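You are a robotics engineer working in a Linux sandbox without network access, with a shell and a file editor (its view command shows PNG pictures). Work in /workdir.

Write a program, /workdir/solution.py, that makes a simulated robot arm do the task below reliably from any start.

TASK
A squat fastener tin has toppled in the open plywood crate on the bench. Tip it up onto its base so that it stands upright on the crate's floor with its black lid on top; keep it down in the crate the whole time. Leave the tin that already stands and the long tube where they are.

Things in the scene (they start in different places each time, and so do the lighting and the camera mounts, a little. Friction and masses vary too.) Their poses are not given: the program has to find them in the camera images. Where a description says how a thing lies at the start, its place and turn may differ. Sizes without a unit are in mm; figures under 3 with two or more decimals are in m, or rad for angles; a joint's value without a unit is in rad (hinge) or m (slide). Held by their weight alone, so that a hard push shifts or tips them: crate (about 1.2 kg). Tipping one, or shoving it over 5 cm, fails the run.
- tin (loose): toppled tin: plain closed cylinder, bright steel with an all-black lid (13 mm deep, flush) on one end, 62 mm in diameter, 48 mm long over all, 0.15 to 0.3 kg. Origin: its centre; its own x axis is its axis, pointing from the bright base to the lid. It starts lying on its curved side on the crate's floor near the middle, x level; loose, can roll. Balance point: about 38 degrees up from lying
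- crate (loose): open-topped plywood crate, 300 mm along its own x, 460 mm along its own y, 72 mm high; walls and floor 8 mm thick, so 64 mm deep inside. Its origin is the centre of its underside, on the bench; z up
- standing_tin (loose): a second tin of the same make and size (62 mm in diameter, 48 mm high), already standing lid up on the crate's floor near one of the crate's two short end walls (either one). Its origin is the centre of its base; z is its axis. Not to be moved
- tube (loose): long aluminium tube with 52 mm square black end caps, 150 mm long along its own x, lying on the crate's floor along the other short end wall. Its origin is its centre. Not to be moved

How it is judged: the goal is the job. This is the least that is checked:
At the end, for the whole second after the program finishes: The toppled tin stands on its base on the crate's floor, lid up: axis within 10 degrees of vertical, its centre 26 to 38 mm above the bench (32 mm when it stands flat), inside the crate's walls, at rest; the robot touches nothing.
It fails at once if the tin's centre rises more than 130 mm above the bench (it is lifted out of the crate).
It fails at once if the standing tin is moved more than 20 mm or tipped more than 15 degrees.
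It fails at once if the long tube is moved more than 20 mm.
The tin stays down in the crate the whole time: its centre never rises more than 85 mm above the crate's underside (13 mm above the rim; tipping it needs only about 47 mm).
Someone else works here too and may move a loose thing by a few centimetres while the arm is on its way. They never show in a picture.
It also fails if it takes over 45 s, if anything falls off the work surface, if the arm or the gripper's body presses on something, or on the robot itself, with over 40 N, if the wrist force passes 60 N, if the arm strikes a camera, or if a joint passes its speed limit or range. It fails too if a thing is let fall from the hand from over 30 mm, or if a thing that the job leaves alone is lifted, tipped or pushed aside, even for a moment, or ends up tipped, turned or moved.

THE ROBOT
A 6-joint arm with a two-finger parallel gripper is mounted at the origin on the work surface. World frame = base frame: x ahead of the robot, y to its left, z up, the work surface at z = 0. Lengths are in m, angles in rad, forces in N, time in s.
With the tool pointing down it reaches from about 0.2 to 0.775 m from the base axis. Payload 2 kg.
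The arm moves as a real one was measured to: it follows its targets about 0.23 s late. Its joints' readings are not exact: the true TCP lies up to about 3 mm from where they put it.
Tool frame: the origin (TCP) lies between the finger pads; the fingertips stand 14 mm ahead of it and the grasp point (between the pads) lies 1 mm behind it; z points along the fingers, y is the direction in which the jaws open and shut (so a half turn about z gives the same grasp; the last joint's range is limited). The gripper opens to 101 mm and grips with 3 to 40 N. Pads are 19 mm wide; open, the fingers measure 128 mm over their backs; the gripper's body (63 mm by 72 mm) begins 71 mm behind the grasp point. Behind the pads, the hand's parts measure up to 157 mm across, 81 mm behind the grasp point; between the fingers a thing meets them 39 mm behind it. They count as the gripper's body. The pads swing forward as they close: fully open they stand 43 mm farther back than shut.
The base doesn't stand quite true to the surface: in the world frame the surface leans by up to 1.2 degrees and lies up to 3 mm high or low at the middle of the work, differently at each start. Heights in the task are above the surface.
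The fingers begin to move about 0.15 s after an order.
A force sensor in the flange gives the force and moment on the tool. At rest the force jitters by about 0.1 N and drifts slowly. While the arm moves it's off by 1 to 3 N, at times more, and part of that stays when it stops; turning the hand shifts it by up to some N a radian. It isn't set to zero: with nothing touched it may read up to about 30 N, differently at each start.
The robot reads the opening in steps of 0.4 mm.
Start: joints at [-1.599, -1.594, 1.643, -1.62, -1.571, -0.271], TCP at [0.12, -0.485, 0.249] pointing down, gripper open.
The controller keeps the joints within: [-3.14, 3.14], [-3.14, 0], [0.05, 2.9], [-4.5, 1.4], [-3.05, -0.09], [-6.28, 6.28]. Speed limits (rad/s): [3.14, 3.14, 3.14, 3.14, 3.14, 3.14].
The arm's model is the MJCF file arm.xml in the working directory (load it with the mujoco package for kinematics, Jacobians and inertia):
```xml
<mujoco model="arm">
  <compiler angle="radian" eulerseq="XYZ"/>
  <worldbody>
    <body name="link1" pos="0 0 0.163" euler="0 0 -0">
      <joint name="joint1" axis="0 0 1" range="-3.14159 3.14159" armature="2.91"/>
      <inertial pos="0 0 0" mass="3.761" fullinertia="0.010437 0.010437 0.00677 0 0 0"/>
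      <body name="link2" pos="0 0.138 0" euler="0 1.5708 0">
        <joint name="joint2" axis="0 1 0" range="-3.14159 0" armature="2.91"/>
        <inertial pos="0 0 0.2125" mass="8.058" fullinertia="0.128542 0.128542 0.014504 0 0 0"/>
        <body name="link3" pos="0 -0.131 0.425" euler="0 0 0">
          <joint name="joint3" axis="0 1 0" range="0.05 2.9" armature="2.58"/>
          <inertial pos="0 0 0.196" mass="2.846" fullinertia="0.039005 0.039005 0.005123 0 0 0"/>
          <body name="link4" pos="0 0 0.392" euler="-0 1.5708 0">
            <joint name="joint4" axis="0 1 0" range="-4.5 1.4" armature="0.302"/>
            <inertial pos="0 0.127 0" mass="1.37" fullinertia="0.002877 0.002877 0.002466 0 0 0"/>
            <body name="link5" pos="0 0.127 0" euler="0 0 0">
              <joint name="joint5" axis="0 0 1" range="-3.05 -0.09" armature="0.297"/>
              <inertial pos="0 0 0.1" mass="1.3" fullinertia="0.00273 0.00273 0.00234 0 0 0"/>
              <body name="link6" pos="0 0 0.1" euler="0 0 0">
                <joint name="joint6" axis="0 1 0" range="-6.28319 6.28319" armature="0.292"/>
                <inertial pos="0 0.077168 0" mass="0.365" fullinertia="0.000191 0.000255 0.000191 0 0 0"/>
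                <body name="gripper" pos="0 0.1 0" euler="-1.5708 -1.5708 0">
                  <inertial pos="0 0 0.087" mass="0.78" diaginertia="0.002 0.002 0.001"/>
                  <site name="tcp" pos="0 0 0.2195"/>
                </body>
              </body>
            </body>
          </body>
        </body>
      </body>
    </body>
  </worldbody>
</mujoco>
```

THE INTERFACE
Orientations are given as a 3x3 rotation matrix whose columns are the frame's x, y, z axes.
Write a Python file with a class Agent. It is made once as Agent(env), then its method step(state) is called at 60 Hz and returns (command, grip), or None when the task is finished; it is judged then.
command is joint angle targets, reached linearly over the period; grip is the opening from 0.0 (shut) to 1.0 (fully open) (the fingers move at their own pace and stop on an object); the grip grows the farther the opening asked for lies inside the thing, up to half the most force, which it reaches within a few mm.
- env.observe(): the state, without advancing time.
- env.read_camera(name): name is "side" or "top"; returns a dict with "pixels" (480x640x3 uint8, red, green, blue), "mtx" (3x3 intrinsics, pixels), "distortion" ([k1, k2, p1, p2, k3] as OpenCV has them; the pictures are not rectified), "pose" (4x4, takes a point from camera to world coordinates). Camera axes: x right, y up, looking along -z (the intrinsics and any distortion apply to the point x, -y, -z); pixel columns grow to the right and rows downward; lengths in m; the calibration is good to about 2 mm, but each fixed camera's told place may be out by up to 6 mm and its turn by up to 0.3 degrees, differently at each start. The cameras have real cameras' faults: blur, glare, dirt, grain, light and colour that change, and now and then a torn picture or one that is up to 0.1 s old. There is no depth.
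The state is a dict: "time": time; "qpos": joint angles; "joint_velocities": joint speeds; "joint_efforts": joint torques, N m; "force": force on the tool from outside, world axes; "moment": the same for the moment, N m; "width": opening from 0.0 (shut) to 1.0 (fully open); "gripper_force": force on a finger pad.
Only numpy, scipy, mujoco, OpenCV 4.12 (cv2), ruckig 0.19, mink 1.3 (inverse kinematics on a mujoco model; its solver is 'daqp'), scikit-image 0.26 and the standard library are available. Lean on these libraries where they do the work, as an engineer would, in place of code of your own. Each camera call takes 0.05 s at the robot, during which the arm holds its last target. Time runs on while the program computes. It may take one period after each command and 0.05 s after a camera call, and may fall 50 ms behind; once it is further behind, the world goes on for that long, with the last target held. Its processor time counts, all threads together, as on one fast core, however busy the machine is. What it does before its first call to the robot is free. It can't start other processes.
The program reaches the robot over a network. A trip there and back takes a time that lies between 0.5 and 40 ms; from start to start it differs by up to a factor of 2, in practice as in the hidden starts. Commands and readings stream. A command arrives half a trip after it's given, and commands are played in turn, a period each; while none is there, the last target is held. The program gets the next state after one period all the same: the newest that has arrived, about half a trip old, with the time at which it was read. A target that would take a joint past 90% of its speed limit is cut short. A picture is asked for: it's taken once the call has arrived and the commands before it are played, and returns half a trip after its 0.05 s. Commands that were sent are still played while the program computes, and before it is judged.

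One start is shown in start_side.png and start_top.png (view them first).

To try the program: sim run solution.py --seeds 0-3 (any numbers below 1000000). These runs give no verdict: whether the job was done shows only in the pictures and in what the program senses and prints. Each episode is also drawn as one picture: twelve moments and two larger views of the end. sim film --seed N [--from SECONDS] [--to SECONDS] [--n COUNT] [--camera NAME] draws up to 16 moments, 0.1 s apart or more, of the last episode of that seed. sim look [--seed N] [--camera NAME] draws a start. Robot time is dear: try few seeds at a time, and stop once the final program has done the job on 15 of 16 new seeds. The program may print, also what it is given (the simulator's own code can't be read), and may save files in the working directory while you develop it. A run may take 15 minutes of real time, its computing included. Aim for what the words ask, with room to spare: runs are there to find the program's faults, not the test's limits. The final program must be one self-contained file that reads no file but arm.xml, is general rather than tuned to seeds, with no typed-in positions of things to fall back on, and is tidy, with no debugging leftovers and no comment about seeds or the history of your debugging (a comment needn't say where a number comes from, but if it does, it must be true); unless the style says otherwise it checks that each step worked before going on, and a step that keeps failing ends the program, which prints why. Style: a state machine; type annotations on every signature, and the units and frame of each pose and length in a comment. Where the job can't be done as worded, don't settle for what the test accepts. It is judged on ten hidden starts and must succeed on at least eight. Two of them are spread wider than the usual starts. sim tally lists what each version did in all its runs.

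View /workdir/start_side.png

View /workdir/start_top.png

```bash
cd /workdir; ls -la; cat arm.xml; sim --help; sim run --help; sim film --help; sim look --help; nproc; python --version
```

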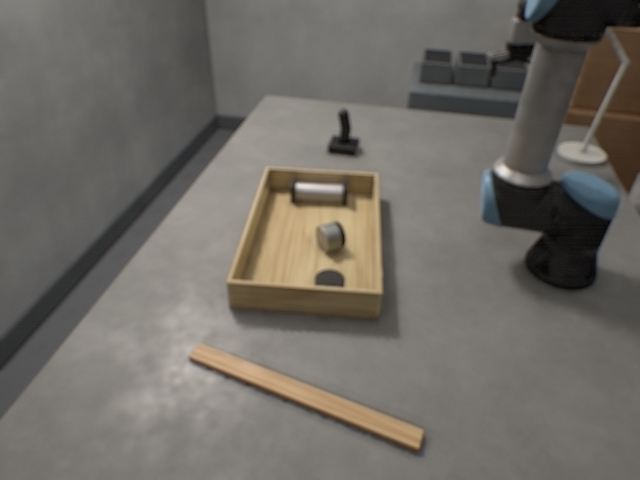

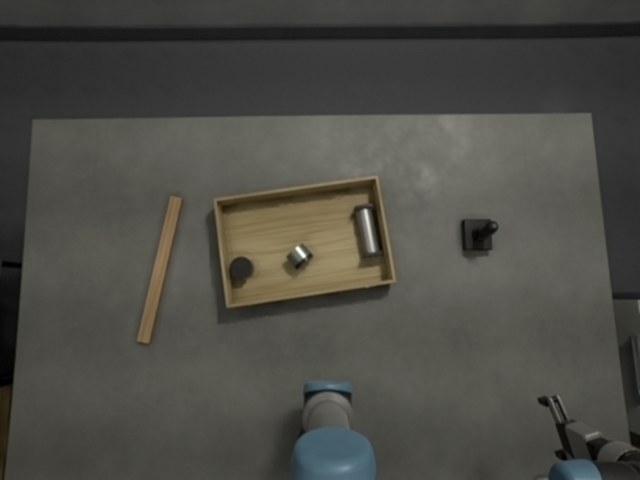

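```text
total 600
drwxr-xr-x  3 agent agent   4096 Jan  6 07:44 .
drwxr-xr-x 23 root  root    4096 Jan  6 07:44 ..
-rw-r--r--  1 agent agent   1909 Jan  1  1970 arm.xml
drwxr-xr-x  2 agent agent   4096 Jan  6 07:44 pics
-rw-r--r--  1 agent agent 314897 Jan  1  1970 start_side.png
-rw-r--r--  1 agent agent 279517 Jan  1  1970 start_top.png
<mujoco model="arm">
  <compiler angle="radian" eulerseq="XYZ"/>
  <worldbody>
    <body name="link1" pos="0 0 0.163" euler="0 0 -0">
      <joint name="joint1" axis="0 0 1" range="-3.14159 3.14159" armature="2.91"/>
      <inertial pos="0 0 0" mass="3.761" fullinertia="0.010437 0.010437 0.00677 0 0 0"/>
      <body name="link2" pos="0 0.138 0" euler="0 1.5708 0">
        <joint name="joint2" axis="0 1 0" range="-3.14159 0" armature="2.91"/>
        <inertial pos="0 0 0.2125" mass="8.058" fullinertia="0.128542 0.128542 0.014504 0 0 0"/>
        <body name="link3" pos="0 -0.131 0.425" euler="0 0 0">
          <joint name="joint3" axis="0 1 0" range="0.05 2.9" armature="2.58"/>
          <inertial pos="0 0 0.196" mass="2.846" fullinertia="0.039005 0.039005 0.005123 0 0 0"/>
          <body name="link4" pos="0 0 0.392" euler="-0 1.5708 0">
            <joint name="joint4" axis="0 1 0" range="-4.5 1.4" armature="0.302"/>
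            <inertial pos="0 0.127 0" mass="1.37" fullinertia="0.002877 0.002877 0.002466 0 0 0"/>
            <body name="link5" pos="0 0.127 0" euler="0 0 0">
              <joint name="joint5" axis="0 0 1" range="-3.05 -0.09" armature="0.297"/>
              <inertial pos="0 0 0.1" mass="1.3" fullinertia="0.00273 0.00273 0.00234 0 0 0"/>
              <body name="link6" pos="0 0 0.1" euler="0 0 0">
                <joint name="joint6" axis="0 1 0" range="-6.28319 6.28319" armature="0.292"/>
                <inertial pos="0 0.077168 0" mass="0.365" fullinertia="0.000191 0.000255 0.000191 0 0 0"/>
                <body name="gripper" pos="0 0.1 0" euler="-1.5708 -1.5708 0">
                  <inertial pos="0 0 0.087" mass="0.78" diaginertia="0.002 0.002 0.001"/>
                  <site name="tcp" pos="0 0 0.2195"/>
                </body>
              </body>
            </body>
          </body>
        </body>
      </body>
    </body>
  </worldbody>
</mujoco>usage: sim [-h] {run,look,film,tally} ...

positional arguments:
  {run,look,film,tally}

options:
  -h, --help            show this help message and exit
usage: sim run [-h] [--seeds SEEDS] [--film] program

positional arguments:
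  program

options:
  -h, --help     show this help message and exit
  --seeds SEEDS
  --film
usage: sim film [-h] [--seed SEED] [--from START] [--to STOP] [--n N]
                [--camera CAMERA]

options:
  -h, --help       show this help message and exit
  --seed SEED
  --from START
  --to STOP
  --n N
  --camera CAMERA
usage: sim look [-h] [--seed SEED] [--camera CAMERA]

options:
  -h, --help       show this help message and exit
  --seed SEED
  --camera CAMERA
4
Python 3.13.15
```

```bash
cd /workdir; for s in 1 2 3 4 5 6; do sim look --seed $s --camera top; sim look --seed $s --camera side; done; ls -la pics; sim tally
```

```text
picture: /workdir/pics/look_1.png
picture: /workdir/pics/look_2.png
picture: /workdir/pics/look_3.png
picture: /workdir/pics/look_4.png
picture: /workdir/pics/look_5.png
picture: /workdir/pics/look_6.png
picture: /workdir/pics/look_7.png
picture: /workdir/pics/look_8.png
picture: /workdir/pics/look_9.png
picture: /workdir/pics/look_10.png
picture: /workdir/pics/look_11.png
picture: /workdir/pics/look_12.png
total 3996
drwxr-xr-x 2 agent agent   4096 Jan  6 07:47 .
drwxr-xr-x 3 agent agent   4096 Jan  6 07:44 ..
-rw-r--r-- 1 agent agent 285399 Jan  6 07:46 look_1.png
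-rw-r--r-- 1 agent agent 412688 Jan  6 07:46 look_10.png
-rw-r--r-- 1 agent agent 340166 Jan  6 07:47 look_11.png
-rw-r--r-- 1 agent agent 359947 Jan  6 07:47 look_12.png
-rw-r--r-- 1 agent agent 293610 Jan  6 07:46 look_2.png
-rw-r--r-- 1 agent agent 332910 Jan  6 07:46 look_3.png
-rw-r--r-- 1 agent agent 239989 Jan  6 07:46 look_4.png
-rw-r--r-- 1 agent agent 283796 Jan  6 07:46 look_5.png
-rw-r--r-- 1 agent agent 348555 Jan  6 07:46 look_6.png
-rw-r--r-- 1 agent agent 280105 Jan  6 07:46 look_7.png
-rw-r--r-- 1 agent agent 605211 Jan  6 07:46 look_8.png
-rw-r--r-- 1 agent agent 276239 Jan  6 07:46 look_9.png
no runs yet
```

```bash
cd /workdir; mkdir -p dev; cat > dev/mont.py <<E
import cv2,sys,numpy as np
def mont(ims,c):
    while len(ims)%c: ims.append(np.zeros_like(ims[0]))
    return np.vstack([np.hstack(ims[i:i+c]) for i in range(0,len(ims),c)])
if __name__=='__main__':
    cv2.imwrite(sys.argv[1],mont([cv2.imread(f) for f in sys.argv[3:]],int(sys.argv[2])))
E
python dev/mont.py dev/m.png 3 pics/look_{1,3,5,2,4,6,7,9,11,8,10,12}.png
```

View /workdir/dev/m.png

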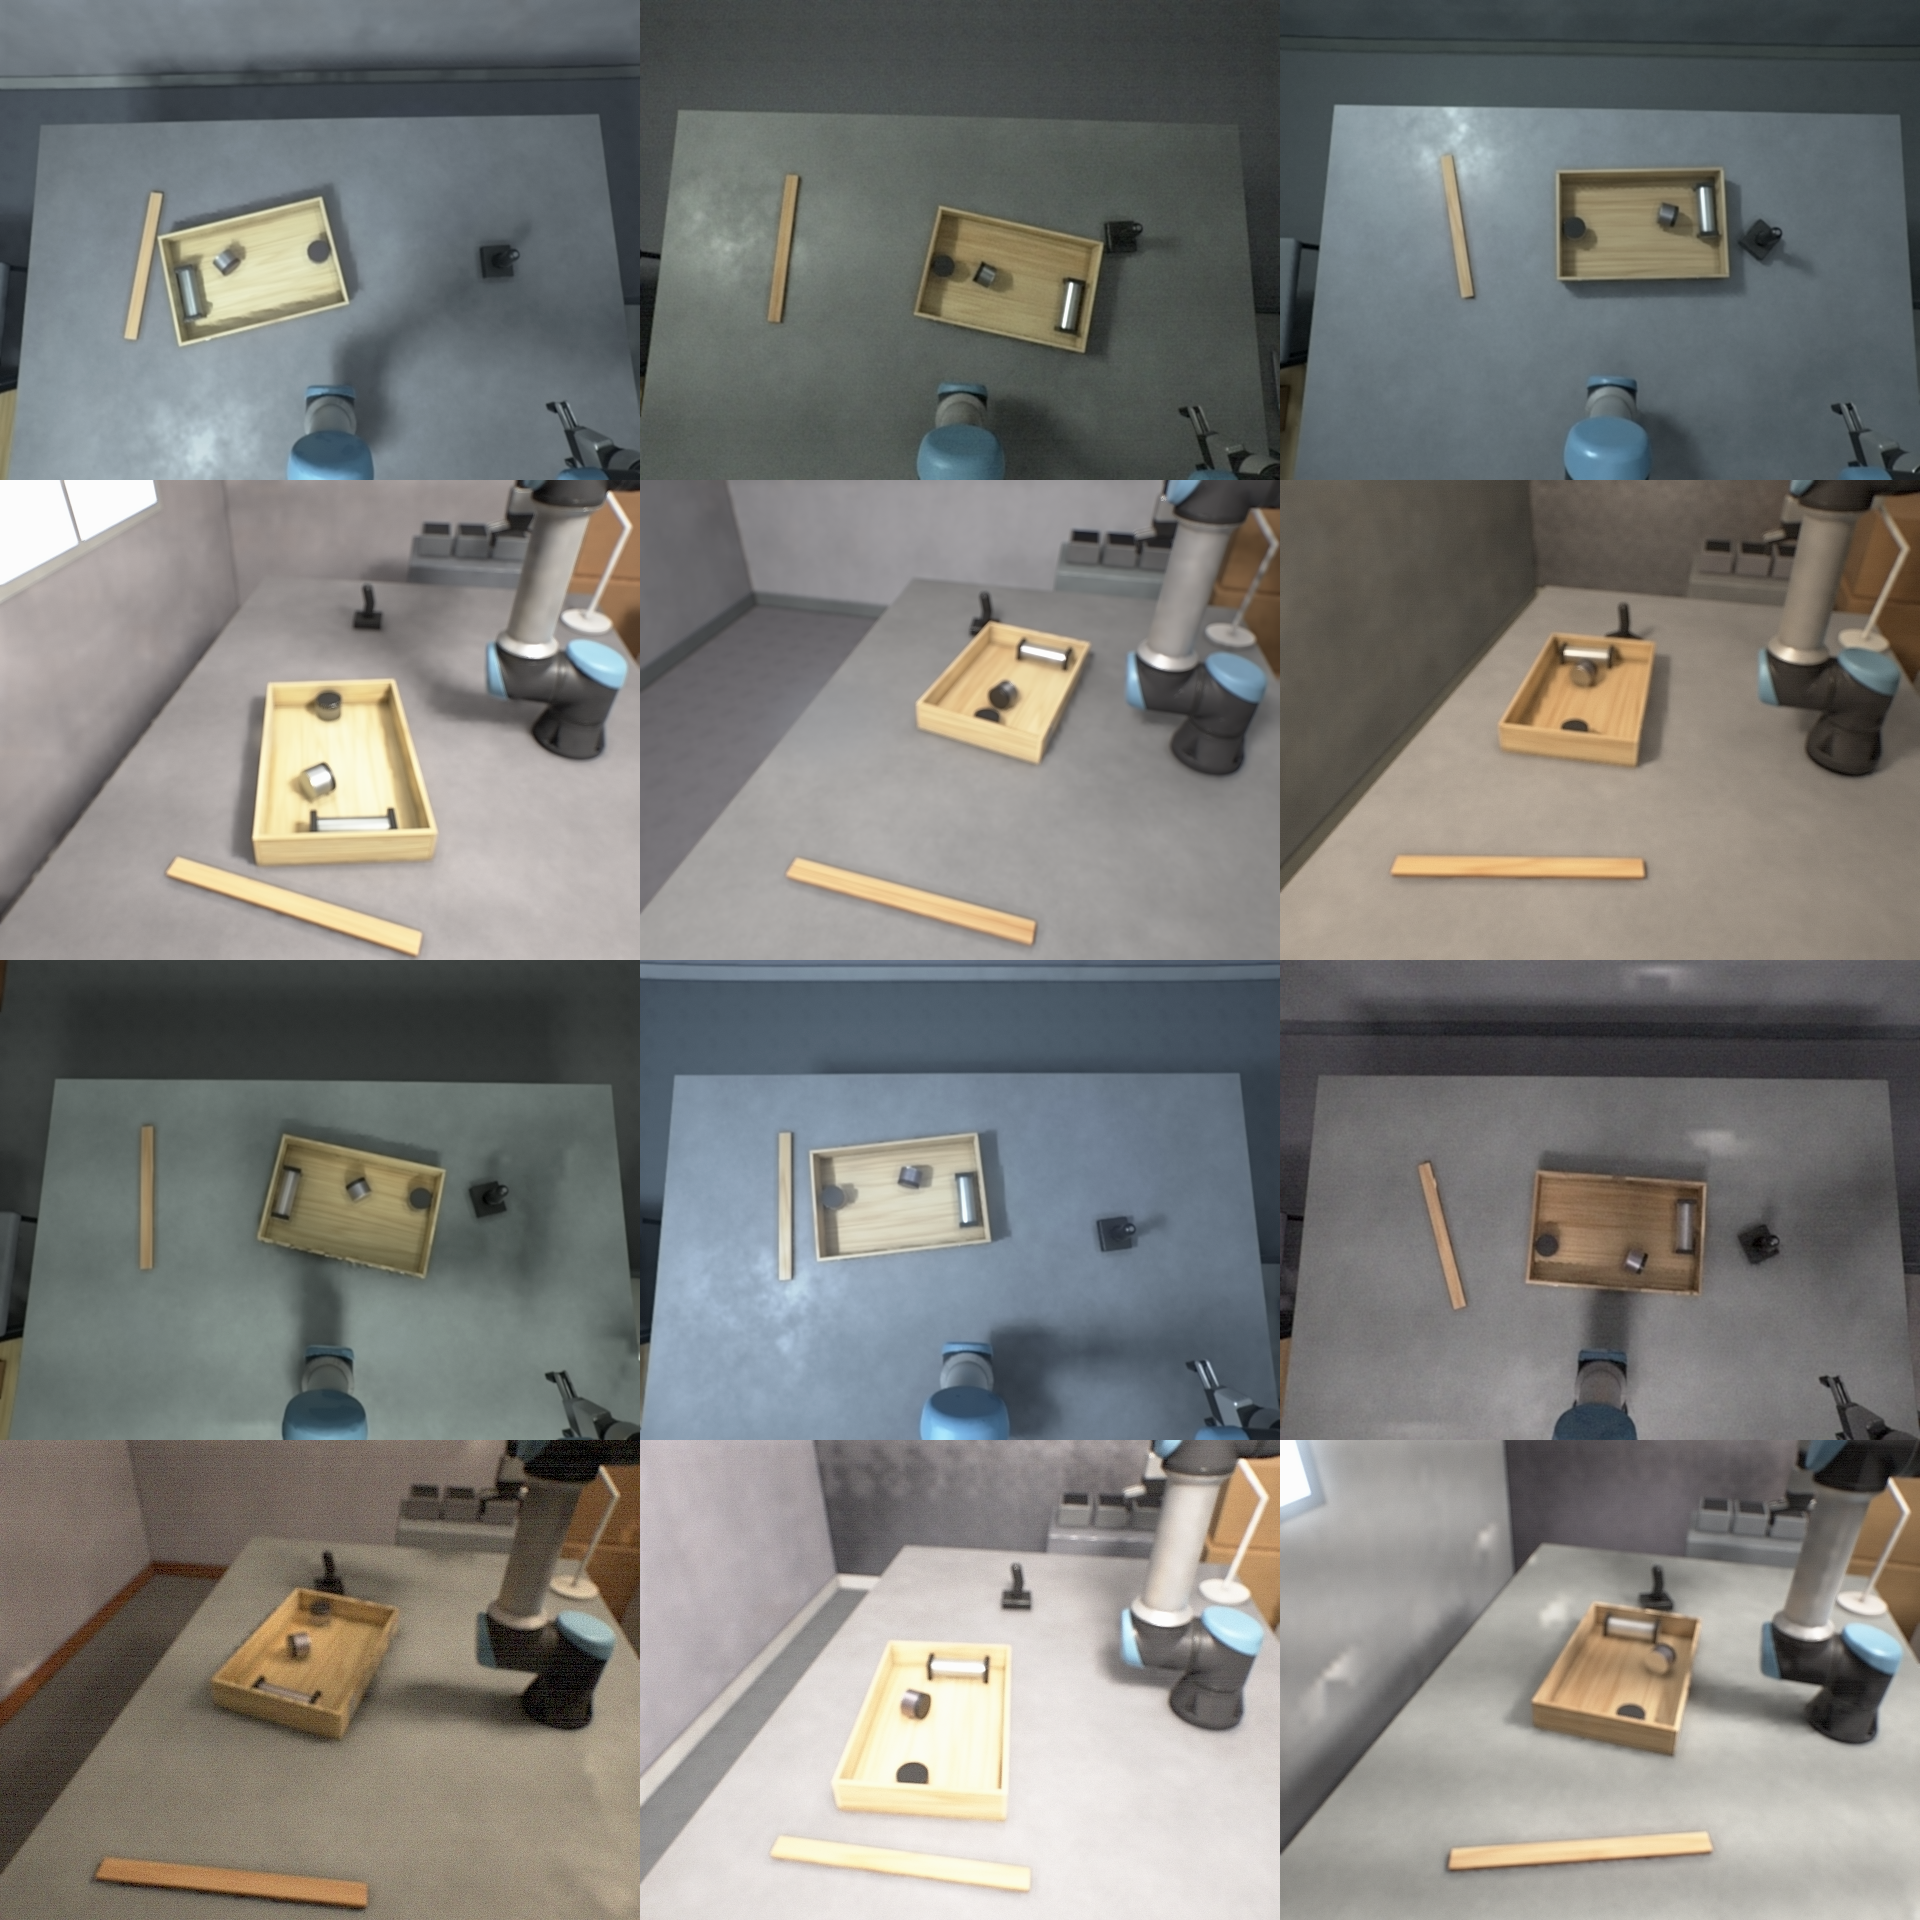

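```bash
cd /workdir; mkdir -p data; cat > dev/grab.py <<E
import numpy as np, pickle, os, time
class Agent:
    def __init__(s, env):
        s.env=env
    def step(s, st):
        fr={'top':[], 'side':[]}
        for i in range(3):
            for c in fr: fr[c].append(s.env.read_camera(c))
        import hashlib
        h=hashlib.md5(fr['top'][0]['pose'].tobytes()).hexdigest()[:6]
        pickle.dump(fr,open(f'/workdir/data/raw_{h}.pkl','wb'))
        print('ID',h, st, s.env.observe()['time'])
        for c in fr: print(c, fr[c][0]['mtx'].round(1).tolist(), np.round(fr[c][0]['distortion'],3), fr[c][0]['pose'].round(3).tolist())
        return None
E
time sim run dev/grab.py --seeds 0-2; ls data pics
```

```text
seed 0: ran (1.8 s)
  peaks (forces smoothed over 0.04 s; joint_speed as a share of its limit): {'wrist_N': 0.03, 'joint_speed': 0.0}
  printed:
    ID 79e25c {'time': 0.0, 'qpos': array([-1.599312, -1.593912,  1.643424, -1.6203  , -1.5708  , -0.271332]), 'joint_velocities': array([ 0.00200359, -0.00131825, -0.00381692, -0.00019335, -0.00333431,
            0.0002994 ]), 'joint_efforts': array([-1.16006431e-01, -2.07841825e+01, -2.25274939e+01, -2.46105768e+00,
           -5.26991899e-03,  1.89174081e-02]), 'force': array([  9.11227332,  17.50213059, -29.31532405]), 'moment': array([ 0.60428691, -0.02751835,  0.17229009]), 'gripper_force': 0.0, 'width': 1.000138888888889} 0.4833
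    top [[425.7, 0.0, 319.5], [0.0, 425.7, 239.5], [0.0, 0.0, 1.0]] [-0.05  0.06  0.    0.    0.  ] [[-0.007, 0.99, -0.144, 0.404], [-1.0, -0.009, -0.008, -0.005], [-0.009, 0.144, 0.99, 1.187], [0.0, 0.0, 0.0, 1.0]]
    side [[493.7, 0.0, 316.4], [0.0, 493.7, 217.2], [0.0, 0.0, 1.0]] [0. 0. 0. 0. 0.] [[-0.974, 0.141, -0.175, 0.369], [-0.224, -0.559, 0.799, 0.921], [0.015, 0.817, 0.576, 0.714], [0.0, 0.0, 0.0, 1.0]]
seed 1: ran (1.84 s)
  peaks (forces smoothed over 0.04 s; joint_speed as a share of its limit): {'wrist_N': 0.03, 'joint_speed': 0.0}
  printed:
    ID a02e6e {'time': 0.0, 'qpos': array([-1.5993  , -1.593888,  1.6434  , -1.620312, -1.5708  , -0.271296]), 'joint_velocities': array([-7.32636469e-04,  5.01717005e-04, -2.93831658e-03,  7.34683849e-06,
            3.14230656e-03,  2.64284596e-03]), 'joint_efforts': array([  0.43827488, -21.37795458, -22.46679418,  -2.43182944,
             0.07397681,   0.04390778]), 'force': array([  2.60313604, -16.69360434,  -7.55957703]), 'moment': array([ 0.0477712 , -0.01396149,  0.05988825]), 'gripper_force': 0.0, 'width': 1.000138888888889} 0.525
    top [[425.7, 0.0, 319.5], [0.0, 425.7, 239.5], [0.0, 0.0, 1.0]] [-0.05  0.06  0.    0.    0.  ] [[-0.02, 0.991, -0.136, 0.405], [-1.0, -0.02, 0.002, 0.02], [-0.001, 0.136, 0.991, 1.209], [0.0, 0.0, 0.0, 1.0]]
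    side [[493.7, 0.0, 316.4], [0.0, 493.7, 217.2], [0.0, 0.0, 1.0]] [0. 0. 0. 0. 0.] [[-0.98, 0.112, -0.162, 0.38], [-0.197, -0.564, 0.802, 0.944], [-0.001, 0.818, 0.575, 0.719], [0.0, 0.0, 0.0, 1.0]]
seed 2: ran (1.82 s)
  peaks (forces smoothed over 0.04 s; joint_speed as a share of its limit): {'wrist_N': 0.03, 'joint_speed': 0.0}
  printed:
    ID 28ed9a {'time': 0.0, 'qpos': array([-1.599276, -1.593888,  1.643412, -1.6203  , -1.570812, -0.271284]), 'joint_velocities': array([-0.00099551, -0.00142331,  0.00233787,  0.00081498,  0.00209948,
           -0.00205495]), 'joint_efforts': array([-2.40268285e-01, -2.07669678e+01, -2.25361921e+01, -2.46725198e+00,
           -7.32380868e-03, -3.38462390e-02]), 'force': array([ -0.68140535,  -6.3544679 , -25.15983094]), 'moment': array([ 0.10657681, -0.38605985,  0.09584038]), 'gripper_force': 0.0, 'width': 1.000138888888889} 0.5
    top [[425.7, 0.0, 319.5], [0.0, 425.7, 239.5], [0.0, 0.0, 1.0]] [-0.05  0.06  0.    0.    0.  ] [[0.012, 0.988, -0.151, 0.392], [-1.0, 0.014, 0.011, 0.018], [0.013, 0.151, 0.988, 1.212], [0.0, 0.0, 0.0, 1.0]]
    side [[493.7, 0.0, 316.4], [0.0, 493.7, 217.2], [0.0, 0.0, 1.0]] [0. 0. 0. 0. 0.] [[-0.974, 0.13, -0.184, 0.362], [-0.225, -0.573, 0.788, 0.936], [-0.002, 0.809, 0.587, 0.751], [0.0, 0.0, 0.0, 1.0]]
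3 run
data:
raw_28ed9a.pkl
raw_79e25c.pkl
raw_a02e6e.pkl

pics:
look_1.png
look_10.png
look_11.png
look_12.png
look_2.png
look_3.png
look_4.png
look_5.png
look_6.png
look_7.png
look_8.png
look_9.png

real	0m4.924s
user	0m0.026s
sys	0m0.008s
```

```bash
cd /workdir; sed -i '/for c in fr: print/d; s/print(.ID.,h, st.*/print("ID",h)/' dev/grab.py; sim run dev/grab.py --seeds 3-15 | grep -E "seed|ID" | paste - - | tee dev/ids.txt
cat > dev/probe.py <<E
import numpy as np, pickle, mujoco
from scipy.spatial.transform import Rotation as Ro
m=mujoco.MjModel.from_xml_path('arm.xml'); d=mujoco.MjData(m)
def fk(q):
    d.qpos[:]=q; mujoco.mj_kinematics(m,d); mujoco.mj_comPos(m,d)
    return d.site_xpos[0].copy(), d.site_xmat[0].reshape(3,3).copy()
def ik(p,R,q):
    q=q.copy(); J=np.zeros((6,6))
    for i in range(100):
        p0,R0=fk(q); e=np.r_[p-p0,Ro.from_matrix(R@R0.T).as_rotvec()]
        if np.abs(e).max()<1e-6: break
        mujoco.mj_jacSite(m,d,J[:3],J[3:],0)
        dq=np.linalg.solve(J.T@J+1e-4*np.eye(6),J.T@e); q+=dq*min(1,0.3/np.abs(dq).max())
    return q
class Agent:
    def __init__(s, env):
        s.env=env; s.g=s.run(); s.log=[]; s.pics=[]
    def step(s, st):
        s.st=st
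        r=next(s.g,None)
        if r is not None: s.log.append((st,r))
        return r
    def mv(s,q,T):
        q0=s.q; n=int(T*60)
        for i in range(1,n+1):
            u=i/n; s.q=q0+(q-q0)*(10*u**3-15*u**4+6*u**5); yield s.q,s.gr
    def wait(s,T):
        yield from s.mv(s.q,T)
    def run(s):
        s.q=s.st['qpos'].copy(); s.gr=1.
        p,R=fk(s.q); print(p,R)
        for g,z0 in [(0,0.03),(0.62,0.025),(0.85,0.012),(1,0.0)]:
            s.gr=g
            p[2]=z0+0.005
            yield from s.mv(ik(p,R,s.q),1.8 if g==0 else .6); yield from s.wait(.7)
            f0=s.st['force'].copy()
            while s.st['force'][2]-f0[2]<3 and p[2]>-0.045:
                p[2]-=0.01/60; s.q=ik(p,R,s.q); yield s.q,s.gr
            print('g',g,s.st['width'],'z',fk(s.st['qpos'])[0][2],p[2],s.st['time'])
            p[2]+=0.015
            yield from s.mv(ik(p,R,s.q),.3)
        p[2]=0.35
        yield from s.mv(ik(p,R,s.q),1.2)
        q=s.q.copy(); q[0]=0.75
        yield from s.mv(q,2.2)
        for k,yaw in enumerate([0,np.pi/2]):
            R=Ro.from_euler('x',-0.6).as_matrix()@Ro.from_euler('z',yaw).as_matrix()@np.diag([-1,1,-1.])@Ro.from_euler('z',np.pi/2).as_matrix()
            q=ik(np.array([0.42,0.52,0.36]),R,s.q); print(q)
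            yield from s.mv(q,2.2); yield from s.wait(.4)
            for g in ([1,.62,0] if k==0 else [.62]):
                s.gr=g; yield from s.wait(1)
                s.pics.append((s.st,s.env.read_camera('side'),s.env.read_camera('top')))
        pickle.dump((s.log,s.pics),open('/workdir/data/probe.pkl','wb'))
E
sim run dev/probe.py --seeds 2
```

```text
seed 3: ran (1.78 s)	    ID 8a1cf5
seed 4: ran (1.77 s)	    ID 594535
seed 5: ran (1.84 s)	    ID 9df013
seed 6: ran (1.82 s)	    ID c00a3b
seed 7: ran (1.84 s)	    ID 1eb785
seed 8: ran (1.81 s)	    ID ed95e1
seed 9: ran (1.84 s)	    ID 525611
seed 10: ran (1.77 s)	    ID 14461e
seed 11: ran (1.77 s)	    ID 7668ef
seed 12: ran (1.82 s)	    ID e35460
seed 13: ran (1.81 s)	    ID c6378c
seed 14: ran (1.84 s)	    ID acad1f
seed 15: ran (1.77 s)	    ID b0590c
seed 2: ran (37.81 s)
  peaks (forces smoothed over 0.04 s; joint_speed as a share of its limit): {'wrist_N': 47.16, 'joint_speed': 0.62}
  printed:
    [ 0.1202231  -0.48531942  0.24897705] [[ 2.40429203e-01 -9.70666677e-01 -1.84442898e-05]
     [-9.70666677e-01 -2.40429203e-01  2.72251447e-05]
     [-3.08610867e-05  1.13575377e-05 -9.99999999e-01]]
    g 0 0.0 z 0.005248740988937767 0.002666666666666674 5.7167
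    g 0.62 0.6203869047619047 z -0.006758787969010721 -0.009333333333333277 11.25
    g 0.85 0.8497420634920634 z -0.019581064452022873 -0.022166666666666678 16.7667
    g 1 1.000138888888889 z -0.03773857834904676 -0.0403333333333334 22.9
    [ 0.86391712 -0.69550588  0.16540312 -0.5633125  -1.94670338 -0.61486854]
    [ 0.86391771 -0.6955057   0.16540312 -0.56331153 -1.94670824 -2.18566396]
seed 2 drawn, picture: /workdir/pics/film_17_2.png
1 run
```

```bash
cd /workdir; cat > dev/pv.py <<E
import pickle,cv2,numpy as np,sys
sys.path.insert(0,'dev')
from probe import fk
from mont import mont
log,pics=pickle.load(open('data/probe.pkl','rb'))
def proj(c,P):
    T=np.linalg.inv(c['pose']); X=(np.atleast_2d(P)@T[:3,:3].T+T[:3,3])*[1,-1,-1]
    return cv2.projectPoints(X,np.zeros(3),np.zeros(3),c['mtx'],np.array(c['distortion'],float))[0][:,0]
ims=[]
for st,s,t in pics:
    p,R=fk(st['qpos'])
    c=s; u=proj(c,p-R[:,2]*.05)[0].astype(int); S=3
    im=cv2.resize(c['pixels'][:,:,::-1],None,fx=S,fy=S,interpolation=cv2.INTER_CUBIC)
    im=(255*(im/255.)**.7).astype(np.uint8)
    for z in [0.014,0,-0.04,-0.072,-0.082]:
        for y in [-.05,0,.05]:
            v=(proj(c,p+R@[0,y,z])[0]+.5)*S; cv2.circle(im,tuple(v.astype(int)),2,(0,0,255),-1)
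    im=cv2.copyMakeBorder(im,400,400,400,400,0); x,y=u*S+400
    ims.append(im[y-330:y+330,x-330:x+330])
cv2.imwrite('dev/m.png',mont(ims,2))
t=np.array([l[0]['time'] for l in log]);F=np.array([l[0]['force'] for l in log]);z=np.array([fk(l[0]['qpos'])[0][2] for l in log]);zc=np.array([fk(l[1][0])[0][2] for l in log])
w=np.array([l[0]['width'] for l in log])
for i in np.where((t>10.9)&(t<11.8))[0][::2]: print(round(t[i],3),F[i].round(2),round(z[i]*1e3,2),round(zc[i]*1e3,2))
print(w[(t>0)&(t<1.5)][::4].round(2))
E
python dev/pv.py
```

View /workdir/dev/m.png

View /workdir/pics/film_17_2.png

```text
10.917 [ -0.55  -7.04 -24.81] -3.43 -6.17
10.95 [ -0.41  -7.02 -24.96] -3.76 -6.5
10.983 [ -0.39  -6.89 -24.99] -4.1 -6.83
11.017 [ -0.66  -7.13 -24.8 ] -4.43 -7.17
11.05 [ -0.43  -6.82 -24.86] -4.75 -7.5
11.083 [ -0.42  -6.94 -24.68] -5.08 -7.83
11.117 [ -0.74  -6.62 -24.65] -5.43 -8.17
11.15 [ -0.52  -6.54 -25.09] -5.76 -8.5
11.183 [ -0.4   -6.72 -24.75] -6.09 -8.83
11.217 [ -0.67  -6.39 -24.55] -6.42 -9.17
11.25 [ -1.35  -5.07 -18.85] -6.76 -9.31
11.283 [-2.9   0.59 -7.22] -6.9 -8.8
11.317 [-3.74  4.03  0.44] -7.02 -7.32
11.35 [-4.61  7.38  7.71] -7.08 -4.88
11.383 [-5.37  9.79 12.7 ] -7.14 -1.86
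11.417 [-5.19 10.21 12.44] -7.15 1.17
11.45 [-4.61  5.77  1.79] -7.05 3.63
11.483 [ -1.95  -1.75 -15.9 ] -6.83 5.13
11.517 [ -0.47  -6.78 -25.77] -6.35 5.64
11.55 [ -0.78  -6.59 -25.3 ] -5.34 5.67
11.583 [ -0.37  -6.54 -26.32] -3.94 5.72
11.617 [ -0.54  -6.18 -25.68] -2.38 5.91
11.65 [ -0.62  -7.   -25.31] -0.85 6.27
11.683 [ -0.65  -7.05 -25.51] 0.49 6.83
11.717 [ -0.21  -6.64 -25.04] 1.64 7.59
11.75 [ -0.1   -6.43 -24.95] 2.58 8.52
11.783 [ -0.13  -6.65 -24.7 ] 3.4 9.58
[ 1.    1.    1.    0.97  0.92  0.86  0.78  0.69  0.58  0.47  0.36  0.28
  0.2   0.11  0.03  0.   -0.   -0.   -0.   -0.   -0.   -0.   -0.  ]
```

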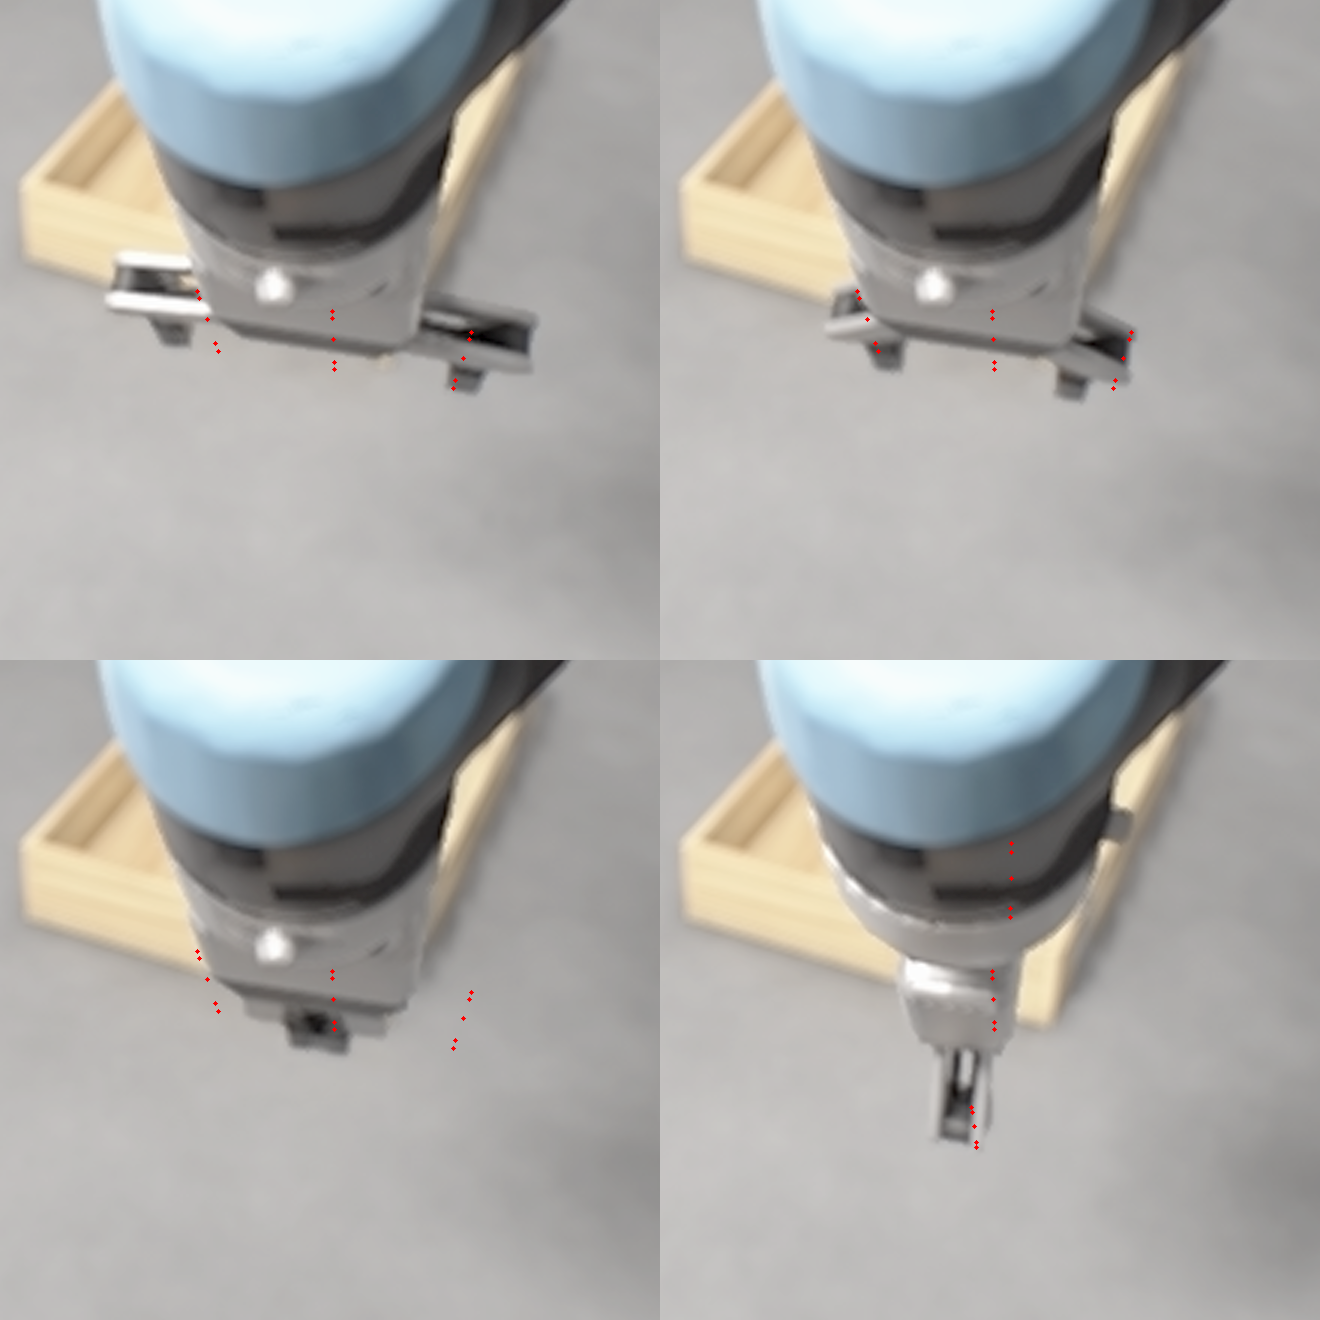

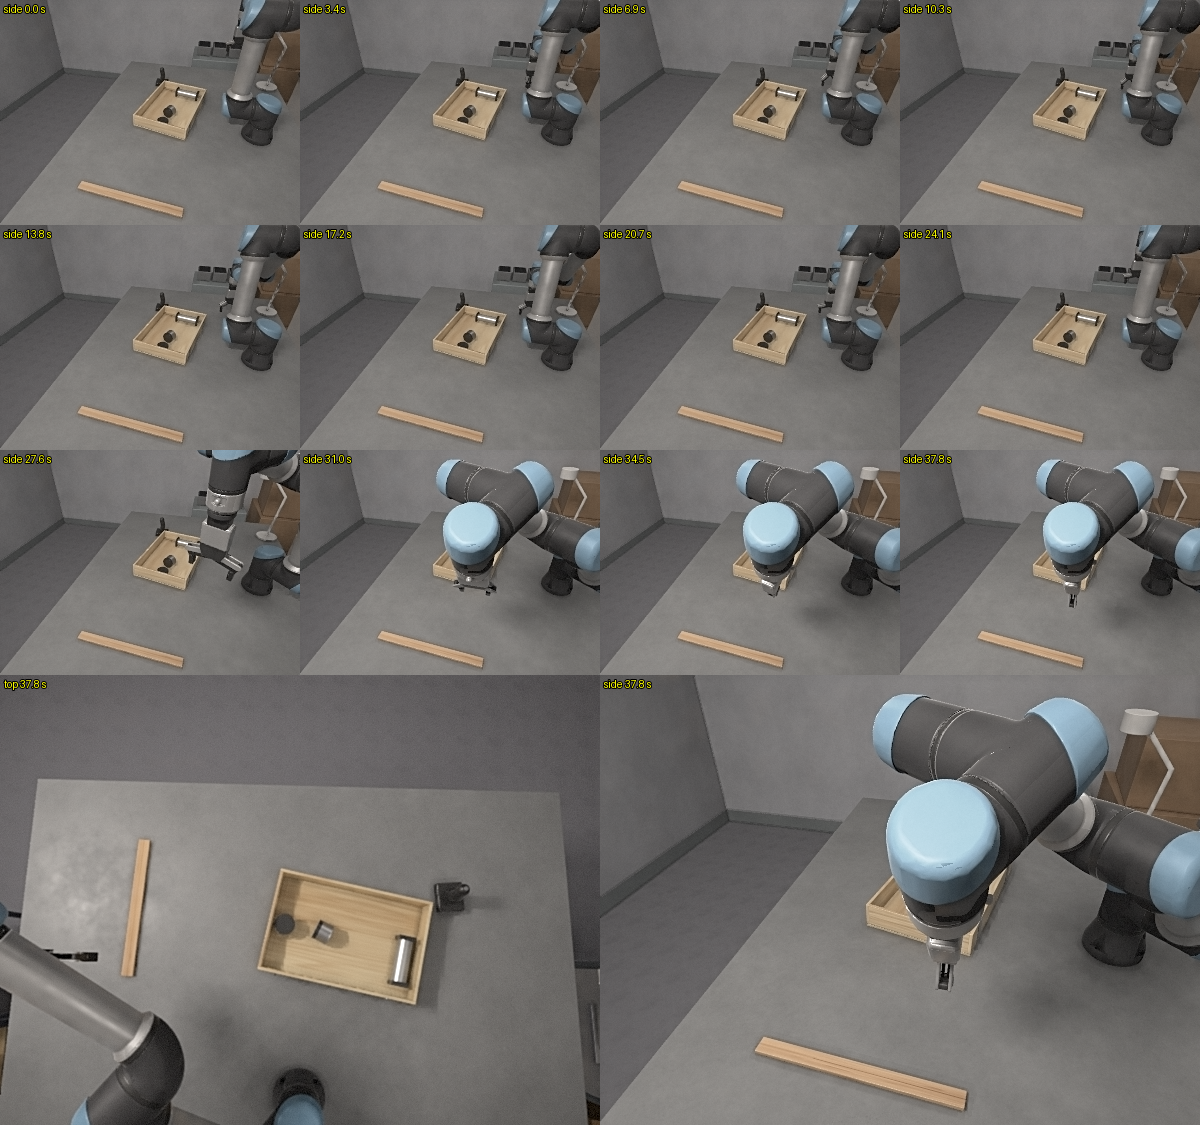

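```bash
cd /workdir; python - <<E
s=open('dev/probe.py').read()
a=s.index("        for g,z0"); b=s.index("        p[2]=0.35")
s=s[:a]+s[b:]
s=s.replace("'x',-0.6","'x',0.6").replace("[0.42,0.52,0.36]","[0.43,0.53,0.40]").replace("probe.pkl","probe2.pkl")
open('dev/probe2.py','w').write(s)
E
sim run dev/probe2.py --seeds 2; sed -i "s/probe.pkl/probe2.pkl/; /^t=np/,\$d; s/R\[:,2\]\*.05/R[:,2]*.08/; s/\[0.014,0,-0.04,-0.072,-0.082\]/[0.014,0,-0.04,-0.072,-0.1,-0.15,-0.2]/; s/330/400/g" dev/pv.py; python dev/pv.py
```

View /workdir/dev/m.png

```text
seed 2: ran (14.59 s)
  peaks (forces smoothed over 0.04 s; joint_speed as a share of its limit): {'wrist_N': 2.16, 'joint_speed': 0.62}
  printed:
    [ 0.1202231  -0.48531942  0.24897705] [[ 2.40429203e-01 -9.70666677e-01 -1.84442898e-05]
     [-9.70666677e-01 -2.40429203e-01  2.72251447e-05]
     [-3.08610867e-05  1.13575377e-05 -9.99999999e-01]]
    [ 0.43840863 -1.44563958  1.31482898 -1.72263008 -1.03416371 -1.05419351]
    [ 0.43840948 -1.44563925  1.31482829 -1.72263173 -1.03416895 -2.62498811]
seed 2 drawn, picture: /workdir/pics/film_18_2.png
1 run
```

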